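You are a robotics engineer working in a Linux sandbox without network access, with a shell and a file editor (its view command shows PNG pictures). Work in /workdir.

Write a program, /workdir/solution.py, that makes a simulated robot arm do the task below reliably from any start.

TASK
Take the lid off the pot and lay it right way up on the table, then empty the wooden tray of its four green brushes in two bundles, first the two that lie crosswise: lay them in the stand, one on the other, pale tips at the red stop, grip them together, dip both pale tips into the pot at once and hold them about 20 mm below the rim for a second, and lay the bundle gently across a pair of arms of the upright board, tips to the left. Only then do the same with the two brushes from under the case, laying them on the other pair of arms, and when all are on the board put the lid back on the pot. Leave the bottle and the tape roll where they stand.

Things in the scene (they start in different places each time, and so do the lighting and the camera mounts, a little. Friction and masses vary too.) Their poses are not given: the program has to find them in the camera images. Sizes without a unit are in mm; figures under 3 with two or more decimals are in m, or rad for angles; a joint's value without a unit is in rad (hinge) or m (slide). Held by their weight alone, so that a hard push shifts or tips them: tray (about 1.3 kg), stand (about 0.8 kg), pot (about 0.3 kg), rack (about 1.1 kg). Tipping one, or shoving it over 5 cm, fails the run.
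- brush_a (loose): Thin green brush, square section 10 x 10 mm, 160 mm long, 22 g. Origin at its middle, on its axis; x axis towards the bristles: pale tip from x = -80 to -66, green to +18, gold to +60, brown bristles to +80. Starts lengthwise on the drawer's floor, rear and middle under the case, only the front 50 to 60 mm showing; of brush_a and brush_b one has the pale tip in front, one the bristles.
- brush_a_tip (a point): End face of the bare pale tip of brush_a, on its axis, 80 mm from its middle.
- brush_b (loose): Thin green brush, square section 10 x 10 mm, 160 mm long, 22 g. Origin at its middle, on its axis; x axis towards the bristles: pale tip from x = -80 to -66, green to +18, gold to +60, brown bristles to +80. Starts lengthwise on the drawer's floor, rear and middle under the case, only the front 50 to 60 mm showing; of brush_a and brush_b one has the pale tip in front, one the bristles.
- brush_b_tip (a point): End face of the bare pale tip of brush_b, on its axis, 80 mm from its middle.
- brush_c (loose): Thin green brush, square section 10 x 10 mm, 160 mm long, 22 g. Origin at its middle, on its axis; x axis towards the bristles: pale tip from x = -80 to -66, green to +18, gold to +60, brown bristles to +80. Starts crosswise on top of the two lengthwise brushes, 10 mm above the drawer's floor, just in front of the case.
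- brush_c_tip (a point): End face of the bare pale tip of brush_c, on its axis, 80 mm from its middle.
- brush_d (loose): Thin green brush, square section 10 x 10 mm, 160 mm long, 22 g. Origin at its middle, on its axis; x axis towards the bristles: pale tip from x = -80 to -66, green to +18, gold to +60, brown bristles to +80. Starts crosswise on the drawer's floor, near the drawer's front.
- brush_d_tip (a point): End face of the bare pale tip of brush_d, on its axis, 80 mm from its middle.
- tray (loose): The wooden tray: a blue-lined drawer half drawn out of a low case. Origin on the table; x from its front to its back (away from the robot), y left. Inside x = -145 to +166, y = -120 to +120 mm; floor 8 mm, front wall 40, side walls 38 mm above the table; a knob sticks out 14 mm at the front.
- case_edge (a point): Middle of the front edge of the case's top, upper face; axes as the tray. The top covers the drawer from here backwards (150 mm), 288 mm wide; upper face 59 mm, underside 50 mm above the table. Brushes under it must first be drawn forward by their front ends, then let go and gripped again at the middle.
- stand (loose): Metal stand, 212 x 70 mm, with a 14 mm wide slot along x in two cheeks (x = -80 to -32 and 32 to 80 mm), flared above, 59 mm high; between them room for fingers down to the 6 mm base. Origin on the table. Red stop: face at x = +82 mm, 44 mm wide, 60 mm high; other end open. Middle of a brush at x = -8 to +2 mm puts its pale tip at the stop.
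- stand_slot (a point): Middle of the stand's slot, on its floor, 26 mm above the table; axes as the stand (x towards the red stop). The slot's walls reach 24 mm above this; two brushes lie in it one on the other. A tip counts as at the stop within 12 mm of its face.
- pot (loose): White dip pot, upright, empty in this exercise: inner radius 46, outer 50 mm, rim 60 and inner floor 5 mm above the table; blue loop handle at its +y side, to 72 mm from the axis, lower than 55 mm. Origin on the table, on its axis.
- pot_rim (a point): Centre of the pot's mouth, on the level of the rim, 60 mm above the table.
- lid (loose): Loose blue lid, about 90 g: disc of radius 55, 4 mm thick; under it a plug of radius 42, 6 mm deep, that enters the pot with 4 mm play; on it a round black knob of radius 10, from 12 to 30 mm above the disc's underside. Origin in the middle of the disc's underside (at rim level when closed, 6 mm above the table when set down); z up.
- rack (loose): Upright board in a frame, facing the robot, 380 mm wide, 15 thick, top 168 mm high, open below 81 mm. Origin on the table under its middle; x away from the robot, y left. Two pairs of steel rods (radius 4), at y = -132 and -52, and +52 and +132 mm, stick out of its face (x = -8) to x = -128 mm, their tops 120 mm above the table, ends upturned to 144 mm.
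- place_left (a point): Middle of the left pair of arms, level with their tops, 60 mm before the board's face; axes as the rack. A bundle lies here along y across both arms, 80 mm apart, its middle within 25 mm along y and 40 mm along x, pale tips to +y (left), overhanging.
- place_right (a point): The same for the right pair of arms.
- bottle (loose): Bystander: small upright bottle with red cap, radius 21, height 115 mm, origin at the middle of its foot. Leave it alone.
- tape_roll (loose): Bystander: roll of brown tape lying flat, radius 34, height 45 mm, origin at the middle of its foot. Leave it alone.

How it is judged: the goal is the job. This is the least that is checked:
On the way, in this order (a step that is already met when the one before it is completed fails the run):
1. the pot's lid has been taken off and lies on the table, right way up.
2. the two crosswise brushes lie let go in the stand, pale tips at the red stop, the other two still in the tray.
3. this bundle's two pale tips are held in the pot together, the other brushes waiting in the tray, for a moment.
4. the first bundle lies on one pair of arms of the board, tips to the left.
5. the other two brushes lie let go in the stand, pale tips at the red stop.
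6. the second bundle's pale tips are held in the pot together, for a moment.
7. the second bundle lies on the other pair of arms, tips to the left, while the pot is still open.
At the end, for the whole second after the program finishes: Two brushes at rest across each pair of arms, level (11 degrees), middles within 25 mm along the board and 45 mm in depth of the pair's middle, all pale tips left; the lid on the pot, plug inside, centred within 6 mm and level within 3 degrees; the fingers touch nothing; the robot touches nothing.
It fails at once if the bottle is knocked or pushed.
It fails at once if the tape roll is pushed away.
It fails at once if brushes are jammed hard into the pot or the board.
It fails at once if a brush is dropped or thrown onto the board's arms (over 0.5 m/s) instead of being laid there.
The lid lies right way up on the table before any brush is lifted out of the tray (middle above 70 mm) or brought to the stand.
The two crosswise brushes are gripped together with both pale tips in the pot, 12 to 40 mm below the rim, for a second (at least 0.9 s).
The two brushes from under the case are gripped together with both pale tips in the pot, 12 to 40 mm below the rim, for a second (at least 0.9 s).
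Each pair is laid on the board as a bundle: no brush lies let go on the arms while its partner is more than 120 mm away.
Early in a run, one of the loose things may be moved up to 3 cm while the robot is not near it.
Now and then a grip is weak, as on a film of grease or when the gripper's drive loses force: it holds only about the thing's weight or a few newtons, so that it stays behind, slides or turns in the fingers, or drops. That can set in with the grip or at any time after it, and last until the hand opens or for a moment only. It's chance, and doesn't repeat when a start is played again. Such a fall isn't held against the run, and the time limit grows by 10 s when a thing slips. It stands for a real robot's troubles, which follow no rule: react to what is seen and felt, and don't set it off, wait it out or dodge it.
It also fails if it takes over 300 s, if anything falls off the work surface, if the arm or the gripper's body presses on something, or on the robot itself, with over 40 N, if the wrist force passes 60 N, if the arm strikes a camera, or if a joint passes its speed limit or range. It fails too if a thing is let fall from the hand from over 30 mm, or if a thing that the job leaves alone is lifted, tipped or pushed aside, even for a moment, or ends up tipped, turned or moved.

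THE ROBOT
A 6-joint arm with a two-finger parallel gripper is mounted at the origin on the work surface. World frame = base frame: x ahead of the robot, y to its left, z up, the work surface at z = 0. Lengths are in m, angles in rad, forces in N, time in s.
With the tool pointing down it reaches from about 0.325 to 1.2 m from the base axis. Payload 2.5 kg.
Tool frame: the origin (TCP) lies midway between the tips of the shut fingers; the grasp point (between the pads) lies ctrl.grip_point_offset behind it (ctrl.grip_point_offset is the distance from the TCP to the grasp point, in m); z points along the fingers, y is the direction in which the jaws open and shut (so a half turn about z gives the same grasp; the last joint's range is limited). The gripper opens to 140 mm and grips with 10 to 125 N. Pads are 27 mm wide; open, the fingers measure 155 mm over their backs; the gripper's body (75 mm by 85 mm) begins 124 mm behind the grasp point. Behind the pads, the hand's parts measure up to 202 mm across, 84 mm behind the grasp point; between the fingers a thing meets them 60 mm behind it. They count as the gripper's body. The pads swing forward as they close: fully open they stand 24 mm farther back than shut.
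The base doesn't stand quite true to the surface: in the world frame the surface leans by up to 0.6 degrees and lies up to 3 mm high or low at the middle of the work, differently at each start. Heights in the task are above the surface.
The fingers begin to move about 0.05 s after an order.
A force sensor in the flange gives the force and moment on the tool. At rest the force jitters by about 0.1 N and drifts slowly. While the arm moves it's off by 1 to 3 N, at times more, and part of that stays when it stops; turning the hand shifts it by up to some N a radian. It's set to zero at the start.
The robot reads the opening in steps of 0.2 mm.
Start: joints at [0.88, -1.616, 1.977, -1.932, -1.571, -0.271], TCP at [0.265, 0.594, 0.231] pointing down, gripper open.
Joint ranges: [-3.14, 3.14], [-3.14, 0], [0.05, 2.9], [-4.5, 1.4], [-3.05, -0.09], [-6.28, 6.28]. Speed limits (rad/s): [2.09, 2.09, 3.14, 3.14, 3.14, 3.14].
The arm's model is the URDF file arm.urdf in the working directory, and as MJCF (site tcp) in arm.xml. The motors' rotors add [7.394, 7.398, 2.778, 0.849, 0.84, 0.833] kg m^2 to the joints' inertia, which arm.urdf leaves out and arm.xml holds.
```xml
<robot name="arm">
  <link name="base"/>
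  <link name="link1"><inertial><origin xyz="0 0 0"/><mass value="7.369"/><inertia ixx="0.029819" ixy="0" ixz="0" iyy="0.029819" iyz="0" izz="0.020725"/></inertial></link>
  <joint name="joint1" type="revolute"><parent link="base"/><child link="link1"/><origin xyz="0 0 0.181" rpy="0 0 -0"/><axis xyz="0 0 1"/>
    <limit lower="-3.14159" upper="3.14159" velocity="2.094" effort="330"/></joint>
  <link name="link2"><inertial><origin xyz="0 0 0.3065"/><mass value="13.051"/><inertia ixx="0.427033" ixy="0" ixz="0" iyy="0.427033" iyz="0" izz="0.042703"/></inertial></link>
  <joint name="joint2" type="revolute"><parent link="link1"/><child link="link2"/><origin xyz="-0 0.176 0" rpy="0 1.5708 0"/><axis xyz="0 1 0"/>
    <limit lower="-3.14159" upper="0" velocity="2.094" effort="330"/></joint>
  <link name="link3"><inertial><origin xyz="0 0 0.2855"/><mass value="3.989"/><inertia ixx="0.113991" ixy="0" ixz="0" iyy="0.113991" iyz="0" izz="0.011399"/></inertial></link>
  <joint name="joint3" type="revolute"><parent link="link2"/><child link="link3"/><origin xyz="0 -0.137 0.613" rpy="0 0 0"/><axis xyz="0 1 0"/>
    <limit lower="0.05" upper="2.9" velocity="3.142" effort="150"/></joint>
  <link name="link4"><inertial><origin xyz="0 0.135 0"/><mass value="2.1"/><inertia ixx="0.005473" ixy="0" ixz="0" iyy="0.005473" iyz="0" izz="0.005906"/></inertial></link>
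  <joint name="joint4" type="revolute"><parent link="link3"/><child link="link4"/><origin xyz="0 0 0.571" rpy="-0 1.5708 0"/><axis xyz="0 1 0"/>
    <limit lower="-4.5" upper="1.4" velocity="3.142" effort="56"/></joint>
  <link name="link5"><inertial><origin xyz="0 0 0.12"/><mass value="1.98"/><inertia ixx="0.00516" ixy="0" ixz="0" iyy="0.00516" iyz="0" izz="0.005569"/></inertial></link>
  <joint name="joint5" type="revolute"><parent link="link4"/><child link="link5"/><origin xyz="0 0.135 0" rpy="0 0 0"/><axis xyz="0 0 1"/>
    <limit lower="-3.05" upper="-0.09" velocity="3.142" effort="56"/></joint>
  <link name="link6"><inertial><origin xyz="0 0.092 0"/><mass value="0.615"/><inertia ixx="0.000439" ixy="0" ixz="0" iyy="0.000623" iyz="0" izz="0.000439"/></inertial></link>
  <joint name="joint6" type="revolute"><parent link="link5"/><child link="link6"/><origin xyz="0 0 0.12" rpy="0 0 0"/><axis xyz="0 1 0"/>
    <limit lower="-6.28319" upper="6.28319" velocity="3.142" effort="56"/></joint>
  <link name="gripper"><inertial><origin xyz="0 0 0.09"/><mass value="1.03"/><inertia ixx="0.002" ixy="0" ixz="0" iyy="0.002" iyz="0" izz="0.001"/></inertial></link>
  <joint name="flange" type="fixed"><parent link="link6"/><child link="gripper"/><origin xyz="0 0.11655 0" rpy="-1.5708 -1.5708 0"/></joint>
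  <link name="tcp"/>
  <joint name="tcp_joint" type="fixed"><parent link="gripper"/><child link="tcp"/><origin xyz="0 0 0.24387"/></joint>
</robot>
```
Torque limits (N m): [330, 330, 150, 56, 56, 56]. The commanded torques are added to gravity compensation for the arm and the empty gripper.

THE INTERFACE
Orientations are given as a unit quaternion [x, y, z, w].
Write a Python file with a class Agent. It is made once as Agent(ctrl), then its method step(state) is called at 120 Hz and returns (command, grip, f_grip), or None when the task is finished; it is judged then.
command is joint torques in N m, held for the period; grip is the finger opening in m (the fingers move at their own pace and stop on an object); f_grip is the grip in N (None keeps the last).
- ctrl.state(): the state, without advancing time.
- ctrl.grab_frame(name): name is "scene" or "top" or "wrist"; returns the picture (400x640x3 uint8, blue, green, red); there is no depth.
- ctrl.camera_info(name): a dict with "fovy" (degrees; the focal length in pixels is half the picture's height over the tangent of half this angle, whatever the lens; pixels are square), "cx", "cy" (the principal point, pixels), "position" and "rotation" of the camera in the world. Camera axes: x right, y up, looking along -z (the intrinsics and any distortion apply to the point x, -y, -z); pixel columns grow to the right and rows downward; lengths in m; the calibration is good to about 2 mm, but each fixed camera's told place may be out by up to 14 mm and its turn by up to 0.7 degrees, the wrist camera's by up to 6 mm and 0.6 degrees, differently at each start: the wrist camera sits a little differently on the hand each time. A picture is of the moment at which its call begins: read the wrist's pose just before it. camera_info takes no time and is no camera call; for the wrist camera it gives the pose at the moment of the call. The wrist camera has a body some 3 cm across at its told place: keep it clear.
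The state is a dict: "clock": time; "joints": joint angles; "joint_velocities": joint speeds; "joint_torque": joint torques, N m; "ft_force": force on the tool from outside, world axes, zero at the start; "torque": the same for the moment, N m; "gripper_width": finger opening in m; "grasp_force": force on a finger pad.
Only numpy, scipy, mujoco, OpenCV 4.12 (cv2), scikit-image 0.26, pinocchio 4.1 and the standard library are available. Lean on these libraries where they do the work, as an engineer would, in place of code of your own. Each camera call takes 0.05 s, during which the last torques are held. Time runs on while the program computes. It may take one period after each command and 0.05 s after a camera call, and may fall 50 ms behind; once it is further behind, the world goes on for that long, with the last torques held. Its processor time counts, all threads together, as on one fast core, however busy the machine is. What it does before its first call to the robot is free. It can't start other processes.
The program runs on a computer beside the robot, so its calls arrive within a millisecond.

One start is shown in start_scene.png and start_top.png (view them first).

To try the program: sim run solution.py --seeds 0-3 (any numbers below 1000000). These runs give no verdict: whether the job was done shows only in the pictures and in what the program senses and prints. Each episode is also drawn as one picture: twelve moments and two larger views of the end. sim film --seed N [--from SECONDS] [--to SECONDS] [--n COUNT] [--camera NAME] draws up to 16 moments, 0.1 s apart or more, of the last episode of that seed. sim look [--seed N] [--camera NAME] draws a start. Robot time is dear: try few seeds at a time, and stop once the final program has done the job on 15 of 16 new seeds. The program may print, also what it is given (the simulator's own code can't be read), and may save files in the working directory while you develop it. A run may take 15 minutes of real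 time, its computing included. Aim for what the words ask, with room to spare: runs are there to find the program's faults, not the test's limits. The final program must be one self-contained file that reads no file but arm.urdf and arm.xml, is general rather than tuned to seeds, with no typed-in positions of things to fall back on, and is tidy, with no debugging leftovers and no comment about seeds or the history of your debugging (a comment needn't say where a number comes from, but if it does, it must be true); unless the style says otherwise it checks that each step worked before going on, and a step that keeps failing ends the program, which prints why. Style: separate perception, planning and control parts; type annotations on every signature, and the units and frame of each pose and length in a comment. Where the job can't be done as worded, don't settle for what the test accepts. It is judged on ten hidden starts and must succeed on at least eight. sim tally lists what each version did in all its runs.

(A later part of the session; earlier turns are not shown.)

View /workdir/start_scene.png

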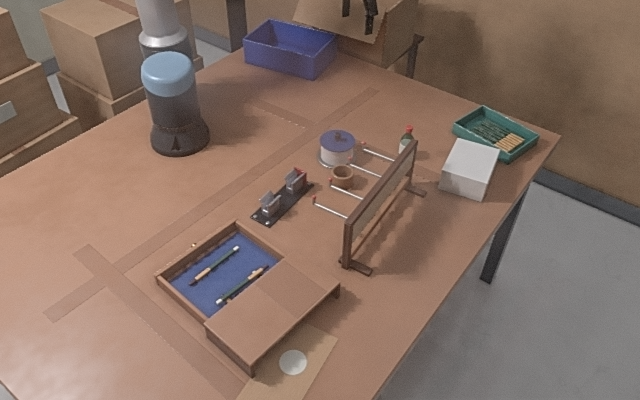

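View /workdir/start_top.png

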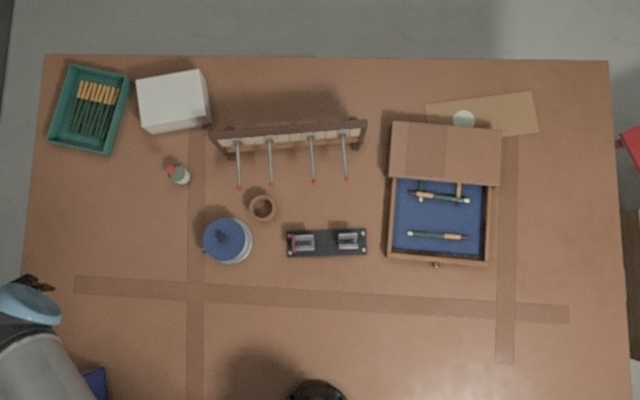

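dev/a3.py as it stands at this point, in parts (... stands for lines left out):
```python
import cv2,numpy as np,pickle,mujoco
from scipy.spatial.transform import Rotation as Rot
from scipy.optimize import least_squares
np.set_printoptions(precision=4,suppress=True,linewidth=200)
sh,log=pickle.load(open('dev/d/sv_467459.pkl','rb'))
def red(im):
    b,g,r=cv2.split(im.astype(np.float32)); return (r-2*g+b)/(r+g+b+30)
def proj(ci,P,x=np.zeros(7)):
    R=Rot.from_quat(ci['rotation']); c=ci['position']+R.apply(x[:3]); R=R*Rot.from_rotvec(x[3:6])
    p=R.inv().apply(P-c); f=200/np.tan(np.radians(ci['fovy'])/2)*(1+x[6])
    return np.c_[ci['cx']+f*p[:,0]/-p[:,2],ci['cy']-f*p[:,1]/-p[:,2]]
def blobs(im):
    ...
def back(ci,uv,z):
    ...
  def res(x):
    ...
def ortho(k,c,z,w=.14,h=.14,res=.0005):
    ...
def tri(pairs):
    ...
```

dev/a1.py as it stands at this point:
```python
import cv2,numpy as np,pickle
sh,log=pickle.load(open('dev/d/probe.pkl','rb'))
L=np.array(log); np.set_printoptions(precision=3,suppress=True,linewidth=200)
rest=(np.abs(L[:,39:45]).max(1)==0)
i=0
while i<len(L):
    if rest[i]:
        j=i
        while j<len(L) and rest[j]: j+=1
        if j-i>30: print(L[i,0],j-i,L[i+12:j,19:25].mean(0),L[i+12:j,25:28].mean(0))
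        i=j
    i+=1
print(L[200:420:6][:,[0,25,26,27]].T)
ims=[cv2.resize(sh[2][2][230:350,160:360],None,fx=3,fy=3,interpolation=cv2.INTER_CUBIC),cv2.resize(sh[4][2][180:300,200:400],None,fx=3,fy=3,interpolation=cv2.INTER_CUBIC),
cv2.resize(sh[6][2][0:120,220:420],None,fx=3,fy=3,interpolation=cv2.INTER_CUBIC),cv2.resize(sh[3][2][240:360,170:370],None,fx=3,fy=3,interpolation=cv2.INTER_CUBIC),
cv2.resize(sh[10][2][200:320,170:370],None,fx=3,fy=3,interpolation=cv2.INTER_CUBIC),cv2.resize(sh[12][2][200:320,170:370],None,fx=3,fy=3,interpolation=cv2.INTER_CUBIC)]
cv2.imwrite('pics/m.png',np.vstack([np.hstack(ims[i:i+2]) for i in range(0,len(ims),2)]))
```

```bash
mkdir -p /workdir/dev/src && cd /workdir/dev/src && cat > 0_head.py <<'EOF'
"""Bundle four brushes in pairs, dip each pair in the pot and lay it on the board.

Units are m, rad, s and N throughout. Frames:
  base   the robot's world frame.
  table  the base frame shifted and leaned so that the work surface is z = 0. Every point and
         pose is in this frame unless its comment names another.
  tool   origin at the TCP, z along the fingers, y along the jaws' travel, x to the camera's side.
A pose is (x, y, z, yaw, pitch, roll). A hand pose of zero angles points straight down with tool x
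along table x; positive pitch lowers the x axis, for the hand as for things.

Parts: geometry, control (Arm), scene model (Scene), perception, planning, and the job (Job).
"""
from __future__ import annotations

import itertools
from collections import deque
from collections.abc import Callable, Generator, Iterable, Sequence
from dataclasses import dataclass
from typing import Any

import cv2
import mujoco
import numpy as np
from scipy.interpolate import CubicSpline
from scipy.optimize import least_squares
from scipy.spatial.transform import Rotation

cv2.setNumThreads(1)

Array = np.ndarray
Steps = Generator[None, None, Any]  # an action that yields once per control period

# ======================================================================================
# Geometry
# ======================================================================================

# Sizes in m, each in its thing's own frame; heights are above the table.
BRUSH_HALF = 0.080  # half length; the pale tip is at -x
BRUSH_SIDE = 0.010
TRAY_FRONT, TRAY_SIDE, TRAY_FLOOR = -0.145, 0.120, 0.008  # inner x, inner |y|, height
CASE_EDGE, CASE_TOP = 0.016, 0.059  # x and height of the front edge of the case's top
SLOT_FLOOR, STOP_FACE = 0.026, 0.082  # height, x
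POT_RIM = 0.060  # height
LID_PLUG, KNOB_TOP = 0.006, 0.030  # below and above the disc's underside
ARM_TOP, ARM_PLACE = 0.120, -0.068  # height of the rack's arms, x at which a bundle lies
PAIR_Y = (0.092, -0.092)  # middles of the left and right pair of arms
ROD_ENDS = np.array([[-0.128, y, 0.142] for y in (-0.132, -0.052, 0.052, 0.132)])  # red balls
PAD_THICKNESS = 0.0075
FULL_OPENING = 0.140

TOOL_DOWN = np.diag([1.0, -1.0, -1.0])
UP = np.array([0.0, 0.0, 1.0, 0.0, 0.0, 0.0])  # added to a pose, raises it by 1 m


class Failure(Exception):
    """A step kept failing; the program ends."""


class Setback(Exception):
    """A try went wrong; the job looks again and retries."""


def make_pose(point: Sequence[float], yaw: float = 0.0, pitch: float = 0.0, roll: float = 0.0) -> Array:
    """A pose from a point (m) and angles (rad), in the point's frame."""
    return np.array([*point[:3], yaw, pitch, roll], dtype=float)


def axes(pose: Array) -> Array:
    """Rotation matrices (..., 3, 3) of poses (..., 6)."""
    (cy, cp, cr), (sy, sp, sr) = (np.moveaxis(f(pose[..., 3:]), -1, 0) for f in (np.cos, np.sin))
    entries = [cy * cp, cy * sp * sr - sy * cr, cy * sp * cr + sy * sr,
               sy * cp, sy * sp * sr + cy * cr, sy * sp * cr - cy * sr,
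               -sp, cp * sr, cp * cr]
    return np.stack(entries, -1).reshape(*pose.shape[:-1], 3, 3)


def outward(pose: Array, points: Any) -> Array:
    """Points (m) given in the frame `pose`, in that frame's parent."""
    return np.asarray(points) @ axes(pose).T + pose[:3]


def inward(pose: Array, points: Any) -> Array:
    """Points (m) given in the parent of the frame `pose`, in that frame."""
    return (np.asarray(points) - pose[:3]) @ axes(pose)


def wrap(angle: float, near: float = 0.0) -> float:
    """The angle (rad) equal to `angle` that lies within half a turn of `near`."""
    return near + (angle - near + np.pi) % (2 * np.pi) - np.pi


def pose_of(point: Array, rotation: Array) -> Array:
    """The pose with this origin (m) and rotation matrix, in the same frame."""
    return np.r_[point, Rotation.from_matrix(rotation).as_euler("ZYX")]


def compose(parent: Array, child: Array) -> Array:
    """The pose `child`, given in the frame `parent`, in that frame's parent."""
    return pose_of(outward(parent, child[:3]), axes(parent) @ axes(child))


def relative(parent: Array, pose: Array) -> Array:
    """`pose` in the frame `parent`; both are given in one frame."""
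    return pose_of(inward(parent, pose[:3]), axes(parent).T @ axes(pose))


def hand_for(target: Array, held: Array) -> Array:
    """The hand pose that brings a thing, at `held` in the hand pose's frame, to the pose `target`."""
    return compose(target, relative(held, np.zeros(6)))


EOF
cat > 1_control.py <<'EOF'
# ======================================================================================
# Control
# ======================================================================================

PERIOD = 1 / 120  # s
BANDWIDTH, DAMPING, INTEGRAL_RATE = 25.0, 0.9, 5.0  # rad/s, ratio, 1/s
JOINT_DRAG = np.array([4.5, 4.1, 1.7, 0.5, 0.5, 0.5])  # N m s/rad
JOINT_SPEED = 0.8 * np.array([2.09, 2.09, 3.14, 3.14, 3.14, 3.14])  # rad/s
MAX_SPEED, MAX_ACCEL = 0.55, 2.0  # m/s, m/s^2 of the TCP
MAX_TURN, MAX_TURN_ACCEL = 2.2, 6.0  # rad/s, rad/s^2 of the hand
CREEP_SPEED = 0.015  # m/s, when contact is expected
TOUCH_FORCE, BUMP_FORCE = 2.5, 14.0  # N
GRIP_FORCE = 40.0  # N
GRAVITY = 9.81  # m/s^2


def smooth_step(u: Array) -> Array:
    """Minimum-jerk progress from 0 to 1."""
    u = np.clip(u, 0.0, 1.0)
    return u ** 3 * (10 - 15 * u + 6 * u * u)


def blend(corners: Sequence[Array], pace: float = 1.0) -> tuple[Array, Array]:
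    """Times (s) and hand poses along straight legs between the poses `corners`, slightly rounded."""
    legs = np.diff(corners, axis=0)
    length, turn = np.linalg.norm(legs[:, :3], axis=1), np.linalg.norm(legs[:, 3:], axis=1)
    spans = np.max([1.875 * length / MAX_SPEED, np.sqrt(5.8 * length / MAX_ACCEL), 1.875 * turn / MAX_TURN,
                    np.sqrt(5.8 * turn / MAX_TURN_ACCEL), np.full(len(legs), 0.15)], axis=0) / pace
    starts = np.r_[0.0, np.cumsum(spans[:-1] - 0.3 * np.minimum(spans[:-1], spans[1:]))]
    end = starts[-1] + spans[-1]
    times = np.linspace(0.0, end, max(8, int(end / 0.05)))
    return times, corners[0] + smooth_step((times[:, None] - starts) / spans) @ legs


class Arm:
    """Computed-torque control of the arm, with moves, guarded moves and the gripper as actions."""

    def __init__(self, ctrl: Any) -> None:
        self.ctrl = ctrl
        self.model = mujoco.MjModel.from_xml_path("arm.xml")
        self.data = mujoco.MjData(self.model)
        self.state = ctrl.state()
        self.table = np.zeros(6)  # pose of the table frame in the base frame
        self.reference = np.zeros((3, 6))  # joint angles, speeds and accelerations to follow
        self.reference[0] = self.state["joints"]
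        self.pose = self.hand_pose(self.reference[0])  # the commanded hand pose
        self.opening = FULL_OPENING  # commanded, m
        self.held_width: float | None = None  # m, opening at which a thing was gripped
        self.integral = np.zeros(6)  # N m
        self.loads: deque[Array] = deque(maxlen=120)  # recent feedback torques, N m
        self.forces: deque[Array] = deque(maxlen=120)  # recent wrist forces, N, base axes
        self.coast: Array | None = None  # N m, given once in place of the feedback

    def _forward(self, joints: Array) -> tuple[Array, Array, Array]:
        """TCP position (m), tool rotation and Jacobian in the base frame."""
        self.data.qpos[:] = joints
        mujoco.mj_kinematics(self.model, self.data)
        mujoco.mj_comPos(self.model, self.data)
        jacobian = np.zeros((6, 6))
        mujoco.mj_jacSite(self.model, self.data, jacobian[:3], jacobian[3:], 0)
        return self.data.site_xpos[0].copy(), self.data.site_xmat[0].reshape(3, 3).copy(), jacobian

    def hand_pose(self, joints: Array) -> Array:
        """The hand pose at these joint angles (rad)."""
        point, rotation, _ = self._forward(joints)
        return relative(self.table, pose_of(point, rotation @ TOOL_DOWN))

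    def solve(self, poses: Array) -> Array | None:
        """Joint angles (rad) along hand poses that start near the present one; None if out of reach."""
        joints, path = self.reference[0].copy(), []
        low, high = self.model.jnt_range.T
        for point, rotation in zip(outward(self.table, poses[:, :3]), axes(self.table) @ axes(poses) @ TOOL_DOWN):
            for _ in range(30):
                at, turned, jacobian = self._forward(joints)
                error = np.r_[point - at, cv2.Rodrigues(rotation @ turned.T)[0].ravel()]
                change = np.linalg.solve(jacobian, error)
                joints = joints + change / max(1.0, np.abs(change).max() / 0.3)
                if np.abs(error).max() < 1e-4:
                    break
            else:
                return None
            if (joints < low + 0.04).any() or (joints > high - 0.04).any():
                return None
            path.append(joints)
        return np.array(path)

    def set_table(self, table: Array) -> None:
        """Adopt `table`, a pose in the base frame, as the table frame."""
        yaw, self.table = self.pose[3], table
        self.pose = self.hand_pose(self.reference[0])
        self.pose[3] = wrap(self.pose[3], yaw)

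    def torque(self) -> Array:
        """Joint torques (N m) for this period, on top of gravity compensation."""
        state = self.ctrl.state()
        self.forces.append(np.array(state["ft_force"]))
        if self.coast is not None:
            command, self.coast = self.coast, None
            return command
        angle, speed, accel = self.reference
        self.data.qpos[:], self.data.qvel[:] = state["joints"], 0.0
        mujoco.mj_forward(self.model, self.data)
        weight = self.data.qfrc_bias.copy()
        self.data.qvel[:] = speed
        mujoco.mj_forward(self.model, self.data)

        def inertial(acceleration: Array) -> Array:
            """Torques (N m) that give these joint accelerations (rad/s^2)."""
            result = np.zeros(6)
            mujoco.mj_mulM(self.model, self.data, result, acceleration)
            return result

        spring = inertial(BANDWIDTH ** 2 * np.clip(angle - state["joints"], -0.02, 0.02))
        self.integral += INTEGRAL_RATE * PERIOD * spring
        feedback = spring + self.integral + inertial(2 * DAMPING * BANDWIDTH * (speed - state["joint_velocities"]))
        self.loads.append(feedback)
        return feedback + inertial(accel) + self.data.qfrc_bias - weight + JOINT_DRAG * speed

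    @property
    def width(self) -> float:
        """The measured opening, m."""
        return float(self.state["gripper_width"])

    def lost_grip(self) -> bool:
        """Whether the fingers have closed further than the gripped thing allows."""
        return self.held_width is not None and self.width < 0.6 * self.held_width

    def wait(self, seconds: float) -> Steps:
        """Hold still for this long."""
        for _ in range(round(seconds / PERIOD)):
            yield

    def _mean_load(self, seconds: float) -> Array:
        """Feedback torque (N m) averaged over the last `seconds`."""
        recent = np.array(self.loads)[-round(seconds / PERIOD):]
        return np.average(recent, axis=0, weights=np.hanning(len(recent) + 2)[1:-1])

    def steady(self) -> Steps:
        """Settle and leave a noise-free torque applied, so that a picture or a long computation may follow."""
        yield from self.wait(0.1 if self.held_width is None else 0.3)
        self.coast = np.zeros(6) if self.held_width is None else self._mean_load(0.3)
        yield

    def weigh(self) -> Steps:
        """The mass (kg) in the hand, from the torque it takes to hold the arm still."""
        yield from self.wait(0.9)
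        lever = self._forward(self.reference[0])[2][2, 1:3]  # m, about the shoulder and the elbow
        return float(lever @ self._mean_load(0.8)[1:3] / (lever @ lever) / GRAVITY)

    def _follow(self, times: Array, poses: Array, stop: Callable[[], bool], braking: float) -> Steps:
        """Run along timed hand poses; once `stop` holds, halt within `braking` s. Returns whether it did."""
        joints = self.solve(poses)
        if joints is None:
            raise Setback("a move is out of the arm's reach")
        times = times * max(1.0, (np.abs(np.diff(joints, axis=0)) / np.diff(times)[:, None] / JOINT_SPEED).max())
        path, hand = CubicSpline(times, joints, bc_type="clamped"), CubicSpline(times, poses, bc_type="clamped")
        yield
        time, rate, slowing, clock = 0.0, 1.0, 0.0, self.state["clock"]
        while time < times[-1] and rate > 0.0:
            if not slowing and stop():
                slowing = 1.0 / braking
            tangent = path(time, 1)
            self.reference[:] = path(time), rate * tangent, rate ** 2 * path(time, 2) - slowing * tangent
            yield
            elapsed, clock = self.state["clock"] - clock, self.state["clock"]
            time, rate = min(times[-1], time + rate * elapsed), rate - slowing * elapsed
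        self.reference[0], self.reference[1:], self.pose = path(time), 0.0, hand(time)
        return bool(slowing)

    def _force_change(self, baseline: Array) -> Array:
        """The wrist force (N, base axes), lightly smoothed, less `baseline`."""
        return (self.forces[-1] + self.forces[-2] + self.forces[-3]) / 3 - baseline

    def move(self, *corners: Array, pace: float = 1.0) -> Steps:
        """Move through hand poses; a lost grip or a bump ends the move with a Setback."""
        def trouble() -> bool:
            """Whether the move has to be given up."""
            earlier = self.forces[-min(30, len(self.forces))]
            pressed = np.linalg.norm(self._force_change(earlier)) > BUMP_FORCE
            return self.lost_grip() or bool(pressed)

        start = self.pose
        if (yield from self._follow(*blend([start, *corners], pace), trouble, 0.2 if pace >= 1 else 0.05)):
            if self.lost_grip():
                raise Setback("it slipped out of the fingers")
            raise Setback("the hand bumped into something")

    def creep(self, offset: Array, force: float = TOUCH_FORCE) -> Steps:
        """Move slowly by `offset` (m) until `force` (N) opposes it. Returns whether it did."""
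        yield from self.wait(0.12)
        length = float(np.linalg.norm(offset))
        baseline = np.mean(list(self.forces)[-8:], axis=0)
        times = np.linspace(0.0, length / CREEP_SPEED, max(6, int(length / CREEP_SPEED / 0.05)))
        poses = self.pose + np.outer(times / times[-1], np.r_[offset, 0.0, 0.0, 0.0])
        return (yield from self._follow(
            times, poses, lambda: -self._force_change(baseline) @ offset / length > force, 0.02))

    def set_opening(self, opening: float) -> Steps:
        """Let go of whatever is held and wait for the fingers to reach `opening` (m) or to stop."""
        self.opening, self.held_width = opening, None
        widths: deque[float] = deque(maxlen=18)
        while len(widths) < widths.maxlen or np.ptp(widths) > 0.0005:
            widths.append(self.width)
            if abs(self.width - opening) < 0.0005:
                break
            yield

    def grip(self, low: float, high: float) -> Steps:
        """Close the fingers; they must stop between the openings `low` and `high` (m)."""
        yield from self.set_opening(0.0)
        if not low < self.width < high:
            raise Setback(f"the fingers closed to {self.width * 1000:.1f} mm")
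        self.held_width = self.width


EOF
cat > 2_scene.py <<'EOF'
# ======================================================================================
# Scene model
# ======================================================================================

Box = tuple[Array, Array]  # pose in its thing's frame, half sizes in m


def box(x: Sequence[float], y: Sequence[float], z: Sequence[float], yaw: float = 0.0) -> Box:
    """The box that spans these ranges (mm), then turned by `yaw` (rad) about its frame's z axis."""
    limits = np.array([x, y, z]) / 1000
    middle = outward(make_pose([0, 0, 0], yaw), limits.mean(axis=1))
    return make_pose(middle, yaw), np.abs(limits[:, 1] - limits[:, 0]) / 2


def mirrored(x: Sequence[float], y: Sequence[float], z: Sequence[float]) -> list[Box]:
    """The box that spans these ranges (mm) and its mirror image across y = 0."""
    return [box(x, y, z), box(x, [-v for v in y], z)]


def ring(inner: float, outer: float, z: Sequence[float], sides: int = 16) -> list[Box]:
    """Boxes that fill an upright ring with these radii and range of heights (mm)."""
    half = outer * np.tan(np.pi / sides)
    return [box((inner, outer), (-half, half), z, 2 * np.pi * i / sides) for i in range(sides)]


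SOLIDS: dict[str, list[Box]] = {
    "table": [box((-500, 1500), (-1000, 1000), (-100, 0))],
    "tray": [box((-145, 166), (-120, 120), (0, 8)), box((-155, -145), (-130, 130), (0, 40)),
             box((-169, -155), (-7, 7), (13, 27)), *mirrored((-145, 166), (120, 130), (0, 38)),
             box((16, 176), (-144, 144), (50, 59)), *mirrored((16, 176), (132, 144), (0, 50))],
    "stand": [box((-106, 106), (-35, 35), (0, 6)), box((82, 87), (-22, 22), (0, 60)),
              *(part for x in ((-80, -32), (32, 80)) for part in (
                  box(x, (-7, 7), (0, 26)), *mirrored(x, (7, 12), (0, 50)), *mirrored(x, (13, 21), (50, 59))))],
    "pot": [*ring(46, 50, (0, 60)), *ring(0, 60, (0, 5), 8), box((-5, 5), (50, 72), (10, 55))],
    "lid": [*ring(0, 55, (-6, 4), 12), box((-10, 10), (-10, 10), (4, 30))],
    "rack": [box((-8, 8), (-190, 190), (81, 168)), *mirrored((-8, 8), (175, 190), (0, 81)),
             *mirrored((-45, 45), (165, 190), (0, 14)), box((-8, 8), (-190, 190), (10, 35)),
             *(part for y in (52, 132) for part in (
                 *mirrored((-128, -8), (y - 4, y + 4), (112, 120)),
                 *mirrored((-134, -122), (y - 6, y + 6), (112, 148))))],
    "bottle": [*ring(0, 23, (0, 98), 8), *ring(0, 13, (98, 116), 8)],
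    "tape": ring(0, 36, (0, 46), 8),
    **{f"brush{i}": [box((-80, 80), (-5, 5), (-5, 5))] for i in range(4)},
}
LOADS: dict[str, list[Box]] = {
    "brush": SOLIDS["brush0"], "bundle": [box((-80, 80), (-5, 5), (-10, 10))], "lid": SOLIDS["lid"]}
PARKED = make_pose([0.0, 0.0, -5.0])  # where the model keeps what is not in the scene


def hand_boxes(opening: float) -> list[Box]:
    """Pads, knuckles, links and body of the hand at an opening (m), in the hand pose's frame."""
    gap = opening * 500  # mm from the middle to a pad
    back = 24 * (opening / FULL_OPENING) ** 2.3  # mm that the pads have swung back
    return [*mirrored((-13.5, 13.5), (gap, gap + PAD_THICKNESS * 1000), (back, back + 66)),
            *mirrored((-14, 14), (gap, gap + 20), (back + 46, back + 66)),
            *mirrored((-19, 19), (0.8 * gap, gap + 33), (back + 66, back + 100)),
            *mirrored((-19, 19), (0.4 * gap, max(gap + 25, 55)), (back + 100, 150)),
            box((-19, 19), (-66, 66), (140, 205)), box((-38, 38), (-43, 43), (143, 244)),
            box((-48, 48), (-48, 48), (244, 420))]


@dataclass
class Load:
    """What the hand carries."""
    kind: str  # a key of LOADS
    pose: Array  # in the hand pose's frame


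class Scene:
    """Where the things were last seen, and a MuJoCo model of them for distances and lines of sight."""

    FAR = 0.03  # m; larger clearances are reported as this

    def __init__(self, camera: Array) -> None:
        """`camera` is the wrist camera's place (m) in the hand pose's frame."""
        self.poses: dict[str, Array] = {}
        self.camera_box = (make_pose(camera), np.full(3, 0.022))
        spec = mujoco.MjSpec()
        bodies = {**SOLIDS, "hand": [*hand_boxes(0.0), self.camera_box],
                  **{f"held_{kind}": boxes for kind, boxes in LOADS.items()}}
        for name, boxes in bodies.items():
            body, fixed = spec.worldbody.add_body(name=name), name in SOLIDS
            body.add_freejoint(name=name)
            for pose, half in boxes:
                body.add_geom(type=mujoco.mjtGeom.mjGEOM_BOX, pos=pose[:3], size=half, quat=self._quat(pose),
                              contype=int(not fixed), conaffinity=int(fixed), margin=0.0 if fixed else self.FAR,
                              group=0 if fixed and not name.startswith("brush") else 1)
        spec.option.disableflags |= mujoco.mjtDisableBit.mjDSBL_MIDPHASE
        self.model = spec.compile()
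        self.model.geom_rbound[self.model.geom_contype > 0] += self.FAR
        self.data = mujoco.MjData(self.model)
        for name in bodies:
            self._put(name, np.zeros(6) if name == "table" else PARKED)

    @staticmethod
    def _quat(pose: Array) -> Array:
        """MuJoCo's quaternion for a pose."""
        quat = np.zeros(4)
        mujoco.mju_euler2Quat(quat, pose[3:], "zyx")
        return quat

    def _put(self, name: str, pose: Array) -> None:
        """Move a body of the model to a pose."""
        self.data.joint(name).qpos[:] = np.r_[pose[:3], self._quat(pose)]

    def __getitem__(self, name: str) -> Array:
        """The pose of a thing."""
        return self.poses[name]

    def __setitem__(self, name: str, pose: Array) -> None:
        """Record the pose of a thing."""
        self.poses[name] = pose
        self._put(name, pose)

    def set_brushes(self, poses: Sequence[Array]) -> None:
        """Make the brushes at these poses the ones to keep clear of."""
        for i in range(4):
            self._put(f"brush{i}", poses[i] if i < len(poses) else PARKED)

    def clearance(self, hands: Iterable[Array], opening: float | None, load: Load | None = None) -> float:
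        """Least distance (m) from the things to the load and, if `opening` (m) is given, the hand."""
        first = self.model.body("hand").geomadr[0]
        for i, (pose, half) in enumerate(hand_boxes(opening or 0.0), first):
            self.model.geom_pos[i], self.model.geom_size[i] = pose[:3], half
        for name in ("hand", *(f"held_{kind}" for kind in LOADS)):
            self._put(name, -PARKED)
        least = self.FAR
        for hand in hands:
            if opening is not None:
                self._put("hand", hand)
            if load:
                self._put(f"held_{load.kind}", compose(hand, load.pose))
            mujoco.mj_kinematics(self.model, self.data)
            mujoco.mj_collision(self.model, self.data)
            least = float(self.data.contact.dist.min(initial=least))
        return least

    def free_range(self, origin: Array, targets: Array) -> Array:
        """How far (m) each ray from the point `origin` to one of `targets` runs on past its target.

        Brushes and the hand don't stop a ray. The result is negative for a hidden target.
        """
        mujoco.mj_kinematics(self.model, self.data)
        rays = targets - origin
        lengths = np.linalg.norm(rays, axis=1)
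        group, hit = np.array([1, 0, 0, 0, 0, 0], np.uint8), np.zeros(1, np.int32)
        ranges = np.array([mujoco.mj_ray(self.model, self.data, origin, ray, group, True, -1, hit)
                           for ray in rays / lengths[:, None]])
        return np.where(ranges < 0, np.inf, ranges - lengths)


EOF
cat > 3_perception.py <<'EOF'
# ======================================================================================
# Perception
# ======================================================================================

LUMA, WARM, GREEN = np.eye(3)  # unit weights on the three feature channels
RANDOM = np.random.default_rng(0)


@dataclass
class View:
    """A picture and the camera that took it."""
    features: Array  # per pixel: brightness, red against blue, green against both, 1 where not hidden
    origin: Array  # m
    rotation: Array  # camera axes: x right, y down, z ahead
    focal: float  # pixels
    centre: Array  # pixels

    def project(self, points: Array) -> Array:
        """Pixel positions of points (m)."""
        local = (points - self.origin.astype(points.dtype)) @ self.rotation.astype(points.dtype)
        return local[..., :2] * (self.focal / np.maximum(local[..., 2:], 0.01)) + self.centre.astype(points.dtype)

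    def sample(self, points: Array) -> Array:
        """Features at points (n, m, 3) in m; zero outside the picture."""
        return cv2.remap(self.features, self.project(points.astype(np.float32)), None, cv2.INTER_LINEAR)

    def on_level(self, pixels: Array, height: Any) -> Array:
        """The points (m) seen at these pixels if they lie at `height` (m)."""
        rays = np.c_[(pixels - self.centre) / self.focal, np.ones(len(pixels))] @ self.rotation.T
        return self.origin + rays * ((height - self.origin[2]) / rays[:, 2])[:, None]

    def hide(self, frame: Array, boxes: Iterable[Box]) -> None:
        """Mark the pixels covered by boxes that are given in the frame `frame`."""
        mask = np.zeros(self.features.shape[:2], np.uint8)
        signs = np.array(list(itertools.product((-1, 1), repeat=3)))
        for pose, half in boxes:
            pixels = self.project(outward(frame, outward(pose, signs * (half + 0.002))))
            cv2.fillConvexPoly(mask, cv2.convexHull(pixels.round().astype(np.int32)), 1)
        self.features[..., 3] *= 1 - mask


def make_view(picture: Array, info: dict[str, Any], table: Array, correction: Array) -> View:
    """A view from a picture and its camera_info; `correction` is the true camera's pose in the told one's frame."""
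    blue, green, red = cv2.split(picture.astype(np.float32))
    total = blue + green + red + 30
    features = cv2.merge([np.log(total / 400), (red - blue) / total, (2 * green - red - blue) / total,
                          np.ones_like(total)])
    told = axes(table).T @ Rotation.from_quat(info["rotation"]).as_matrix() @ TOOL_DOWN
    focal = picture.shape[0] / 2 / np.tan(np.radians(info["fovy"]) / 2)
    return View(features, inward(table, info["position"]) + told @ correction[:3], told @ axes(correction),
                float(focal), np.array([info["cx"], info["cy"]]))


def contrast(view: View, inside: Array, outside: Array, weights: Array) -> tuple[Array, Array]:
    """For pairs of points (m) across edges: how well each shows its expected step (-1 to 1), and if it is in view."""
    inner, outer = view.sample(inside), view.sample(outside)
    seen = (inner[..., 3] * outer[..., 3] > 0.99).astype(np.float32)
    step = np.einsum("nmc,mc->nm", inner[..., :3] - outer[..., :3], weights.astype(np.float32))
    return np.tanh(step) * seen, seen


def refine(score: Callable[[Array, float], Array], poses: Array, spread: Array, rounds: int = 9) -> Array:
    """The best pose by a shrinking random search from `poses`; `spread` is the first step, per coordinate."""
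    for scale in 0.62 ** np.arange(rounds):
        elite = poses[np.argsort(-score(poses, scale))[:8]]
        poses = np.vstack([elite, np.repeat(elite, 12, axis=0) + scale * spread * RANDOM.normal(size=(96, 6))])
    return poses[np.argmax(score(poses, 0.0))]


# An outline has one row per edge sample: point (m, in the thing's frame), outward normal, feature
# weights of the step from outside to inside, and the farthest (m) to look to either side.

def edge(start: Sequence[float], end: Sequence[float], count: int, weights: Array, reach: float = 12) -> Array:
    """Outline rows along a level edge (mm) whose inside is on its left."""
    points = np.linspace(start, end, 2 * count + 1)[1::2] / 1000
    along = np.subtract(end, start) / np.linalg.norm(np.subtract(end, start))
    return np.c_[points, np.tile([along[1], -along[0], 0.0, *weights, reach / 1000], (count, 1))]


def rectangle(x: Sequence[float], y: Sequence[float], z: float, counts: Sequence[int], weights: Array,
              reach: float = 12) -> Array:
    """Outline rows round a level rectangle (mm), with `counts` samples on the sides along x and along y."""
    corners = [(x[0], y[0], z), (x[1], y[0], z), (x[1], y[1], z), (x[0], y[1], z)]
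    return np.vstack([edge(corners[i], corners[(i + 1) % 4], counts[i % 2], weights, reach) for i in range(4)])


def circle(centre: Sequence[float], radius: float, count: int, weights: Array, reach: float = 12) -> Array:
    """Outline rows round a level circle (mm)."""
    angles = 2 * np.pi * np.arange(count) / count
    normals = np.c_[np.cos(angles), np.sin(angles), np.zeros(count)]
    return np.c_[(centre + radius * normals) / 1000, normals, np.tile([*weights, reach / 1000], (count, 1))]


OUTLINES: dict[str, Array] = {
    "tray": np.vstack([
        edge((16, -120, 59), (16, 120, 59), 16, -5 * WARM),
        *(edge(start, end, 8, -5 * WARM) for z, front in ((8, 8), (38, 40)) for start, end in (
            ((16, 120, z), (-145, 120, z)), ((-145, 120, front), (-145, -120, front)),
            ((-145, -120, z), (16, -120, z))))]),
    "stand": np.vstack([
        rectangle((-106, 106), (-35, 35), 4, (16, 6), -10 * WARM - LUMA),
        rectangle((81, 88), (-22, 22), 60, (1, 5), -12 * GREEN, 4),
        *(circle((x, y, 7), 5, 6, 2 * LUMA, 4) for x in (-99, 99) for y in (-22.5, 22.5))]),
    "lid": np.vstack([circle((0, 0, 3), 55, 40, -7 * WARM), circle((0, 0, 28), 10, 10, -2 * LUMA, 8)]),
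    "pot": np.vstack([circle((0, 0, 60), 50, 32, 3 * LUMA, 2), circle((0, 0, 60), 46, 32, -3 * LUMA, 2),
                      circle((0, 0, 2), 60, 32, -10 * WARM)]),
    "rack": np.vstack([
        *(circle(end * 1000, 5.5, 8, -12 * GREEN, 6) for end in ROD_ENDS),
        *(rectangle((-120, -20), (y - 4, y + 4), 116, (5, 0), -8 * WARM, 5) for y in ROD_ENDS[:, 1] * 1000)]),
    "bottle": circle((0, 0, 112), 11, 16, -6 * GREEN, 10),
    "tape": np.vstack([circle((0, 0, 45), 26, 24, -3 * LUMA, 6), circle((0, 0, 22), 35, 24, -1.5 * LUMA)]),
}


def fit_outline(name: str, views: Sequence[View], guess: Array, span: Array) -> tuple[Array, float]:
    """The pose of a thing within `span` of the pose `guess`, and the fit's quality (at most 1)."""
    outline = OUTLINES[name].astype(np.float32)
    points, normals, weights, reach = outline[:, :3], outline[:, 3:6], outline[:, 6:9], outline[:, 9:]
    leverage = np.abs(points[:, :2]).max()  # m that the outline moves per rad
    spread = np.minimum(span, 0.008 * np.r_[1.0, 1.0, 1.5, np.full(3, 1 / leverage)])

    def responses(poses: Array, scale: float) -> tuple[Array, Array]:
        """Summed contrast and number of samples in view for each pose; `scale` widens the edges."""
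        turns, shifts = axes(poses).astype(np.float32).swapaxes(1, 2), poses[:, None, :3].astype(np.float32)
        total = np.zeros((2, len(poses)))
        for view in views:
            pixel = abs(view.origin[2] - guess[2]) / view.focal  # m
            gap = normals * np.minimum(reach, np.float32(1.7 * pixel + 0.009 * scale))
            total += np.sum(contrast(view, (points - gap) @ turns + shifts, (points + gap) @ turns + shifts,
                                     weights), axis=2)
        return total[0], total[1]

    grid = np.meshgrid(*(np.linspace(-s, s, 2 * round(s / (1.1 * step)) + 1) if s > 0.55 * step else [0.0]
                         for s, step in zip(span, spread + 1e-9)))
    starts = guess + np.stack(grid, -1).reshape(-1, 6)
    scores = np.concatenate([responses(part, 1.0)[0] for part in np.array_split(starts, len(starts) // 1000 + 1)])
    pose = refine(lambda poses, scale: responses(poses, scale)[0], starts[np.argsort(-scores)[:100]], 0.6 * spread)
    total, seen = responses(pose[None], 0.1)
    return pose, float(total[0] / max(seen[0], 0.3 * len(points) * len(views)))


EOF
cd /workdir; cat > dev/t1.py <<'EOF'
import pickle,time,glob
src=''.join(open(f).read() for f in sorted(glob.glob('dev/src/[0-3]*.py')))
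open('dev/lib.py','w').write(src)
from lib import *
np.set_printoptions(precision=4,suppress=True,linewidth=200)
class C:
    def state(s): return dict(joints=np.array([0.88, -1.616, 1.977, -1.932, -1.571, -0.271]))
arm=Arm(C())
def draw(im,v,name,pose,k=2):
    for p in v.project(outward(pose,OUTLINES[name][:,:3])): cv2.circle(im,tuple(((p+.5)*k-.5).round().astype(int)),1,(0,255,0),-1)
def wire(im,v,frame,boxes,k=2,col=(255,0,255)):
    signs=np.array(list(itertools.product((-1,1),repeat=3)))
    for pose,half in boxes:
        P=((v.project(outward(frame,outward(pose,signs*half)))+.5)*k-.5).round().astype(int)
        for i in range(8):
            for b in (1,2,4):
                if not i&b: cv2.line(im,tuple(P[i]),tuple(P[i|b]),col,1)
if __name__=='__main__':
  sh,log=pickle.load(open('dev/d/sv_467459.pkl','rb'))
  table=make_pose([0,0,-.002])
  top=make_view(sh[0][2],sh[0][1],table,np.zeros(6))
  corr=np.r_[-0.002,0.0001,0.0052,.0031,.0034,.0026]
  V=[make_view(s[2],s[1],table,corr) for s in sh]
  arm.table=table
  for v,s in zip(V[2:],sh[2:]): v.hide(arm.hand_pose(s[3]),hand_boxes(s[4])[:-2])
  P={}
  for n,z,yaw,dy in (('tray',0,0,.35),('stand',0,np.pi/2,.5),('lid',.06,0,0),('rack',0,0,.35),('bottle',0,0,0),('tape',0,0,0)):
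    t=time.process_time(); p,q=fit_outline(n,[top],make_pose([.58,0,z],yaw),np.r_[.25,.5,0,dy,0,0]); print(n,p,round(q,2),round(time.process_time()-t,2))
    t=time.process_time(); p,q=fit_outline(n,V[2:],p,np.r_[.03,.03,0.004,dy/4,0,0]); print('   ',p,round(q,2),round(time.process_time()-t,2)); P[n]=p
    for k in range(2,10):
        p1,q=fit_outline(n,V[k:k+1],p,np.r_[.03,.03,0.0,dy/4,0,0]); print('        ',k,((p1-p)*1e3)[[0,1,3]].round(1),round(q,2))
  P['pot']=P['lid']-.06*UP
  o=[]
  for k in (3,5,8,9):
    im=cv2.resize(sh[k][2],None,fx=2,fy=2,interpolation=cv2.INTER_CUBIC); m=cv2.resize(V[k].features[...,3],None,fx=2,fy=2); im[m<.5,0]=200
    for n in P:
        draw(im,V[k],n,P[n])
        if n in('tray','stand','rack'): wire(im,V[k],P[n],SOLIDS[n])
    o.append(im)
  cv2.imwrite('pics/m.png',np.vstack(o[:2])); cv2.imwrite('pics/m2.png',np.vstack(o[2:]))
EOF
OPENBLAS_NUM_THREADS=1 python3 dev/t1.py
```

View /workdir/pics/m.png

View /workdir/pics/m2.png

```text
tray [ 0.5732 -0.3105  0.     -0.0123  0.      0.    ] 0.39 0.95
    [ 0.5774 -0.3086  0.0048 -0.0358  0.      0.    ] 0.39 0.14
         2 [-30.  -30.  -87.5] 0.0
         3 [-1.1  1.1  9. ] 0.42
         4 [ 4.3  1.2 55.1] 0.15
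         5 [-0.9 -0.7  2.5] 0.36
         6 [ -1.2  -0.3 -28.2] 0.39
         7 [-22.2 -27.8  23.2] 0.34
         8 [-0.5 -1.5 -4.6] 0.51
         9 [ 0.7  0.  -4.7] 0.39
stand [ 0.4133 -0.0219  0.      1.6767  0.      0.    ] 0.7 1.12
    [ 0.3984 -0.0286  0.0024  1.6755  0.      0.    ] 0.51 0.19
         2 [19.5  9.4 24.7] 0.68
         3 [ 0.6 -1.   1.2] 0.84
         4 [ -30.  -30. -125.] 0.0
         5 [-0.9 -0.8 -3.6] 0.61
         6 [ 1.3  1.3 24.5] 0.35
         7 [ 2.   0.2 39.2] 0.45
         8 [ 0.3  0.4 -3.9] 0.53
         9 [  0.4 -11.2  35.7] 0.22
lid [0.4333 0.2237 0.06   0.     0.     0.    ] 0.63 0.07
    [0.4342 0.2263 0.0618 0.     0.     0.    ] 0.56 0.09
         2 [ 1.1 -0.2  0. ] 0.59
         3 [2.3 0.2 0. ] 0.6
         4 [ 41.5 -32.5   0. ] 0.03
         5 [-30. -30.   0.] 0.0
         6 [ 0.  -0.2  0. ] 0.56
         7 [-0.2  0.3  0. ] 0.5
         8 [ 20.4 -37.1   0. ] 0.33
         9 [-30. -30.   0.] 0.0
rack [0.7124 0.1108 0.     0.0149 0.     0.    ] 0.52 0.87
    [0.7154 0.1117 0.0029 0.0065 0.     0.    ] 0.84 0.15
         2 [ 0.4 -0.   0.7] 0.85
         3 [-0.1  0.2  2.6] 0.85
         4 [-0.8 -0.2 -0.8] 0.8
         5 [ 1.3 -0.9 -6.8] 0.82
         6 [0.8 0.4 2.9] 0.83
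         7 [ 0.2 -0.1 -1.5] 0.87
         8 [-0.5  1.  11.8] 0.9
         9 [-30.  -30.  -87.5] 0.0
bottle [0.6134 0.3519 0.     0.     0.     0.    ] 0.71 0.03
    [0.6178 0.3525 0.0045 0.     0.     0.    ] 0.74 0.04
         2 [ 0.1 -0.1  0. ] 0.86
         3 [-0.7 -0.8  0. ] 0.8
         4 [0.  0.3 0. ] 0.66
         5 [-30. -30.   0.] 0.0
         6 [ 0.5 -0.2  0. ] 0.74
         7 [-0.7 -5.3  0. ] 0.65
         8 [-30. -30.   0.] 0.0
         9 [-30. -30.   0.] 0.0
tape [0.5481 0.1354 0.     0.     0.     0.    ] 0.44 0.06
    [ 0.5542  0.1404 -0.0008  0.      0.      0.    ] 0.44 0.08
         2 [ 0.4 -0.1  0. ] 0.5
         3 [-2.9 -2.1  0. ] 0.5
         4 [ 1.8 -0.2  0. ] 0.42
         5 [ 0.9 -3.3  0. ] 0.53
         6 [-0.5 -0.5  0. ] 0.52
         7 [2.1 1.3 0. ] 0.47
         8 [-0.1  1.3  0. ] 0.43
         9 [-30. -30.   0.] 0.0
```

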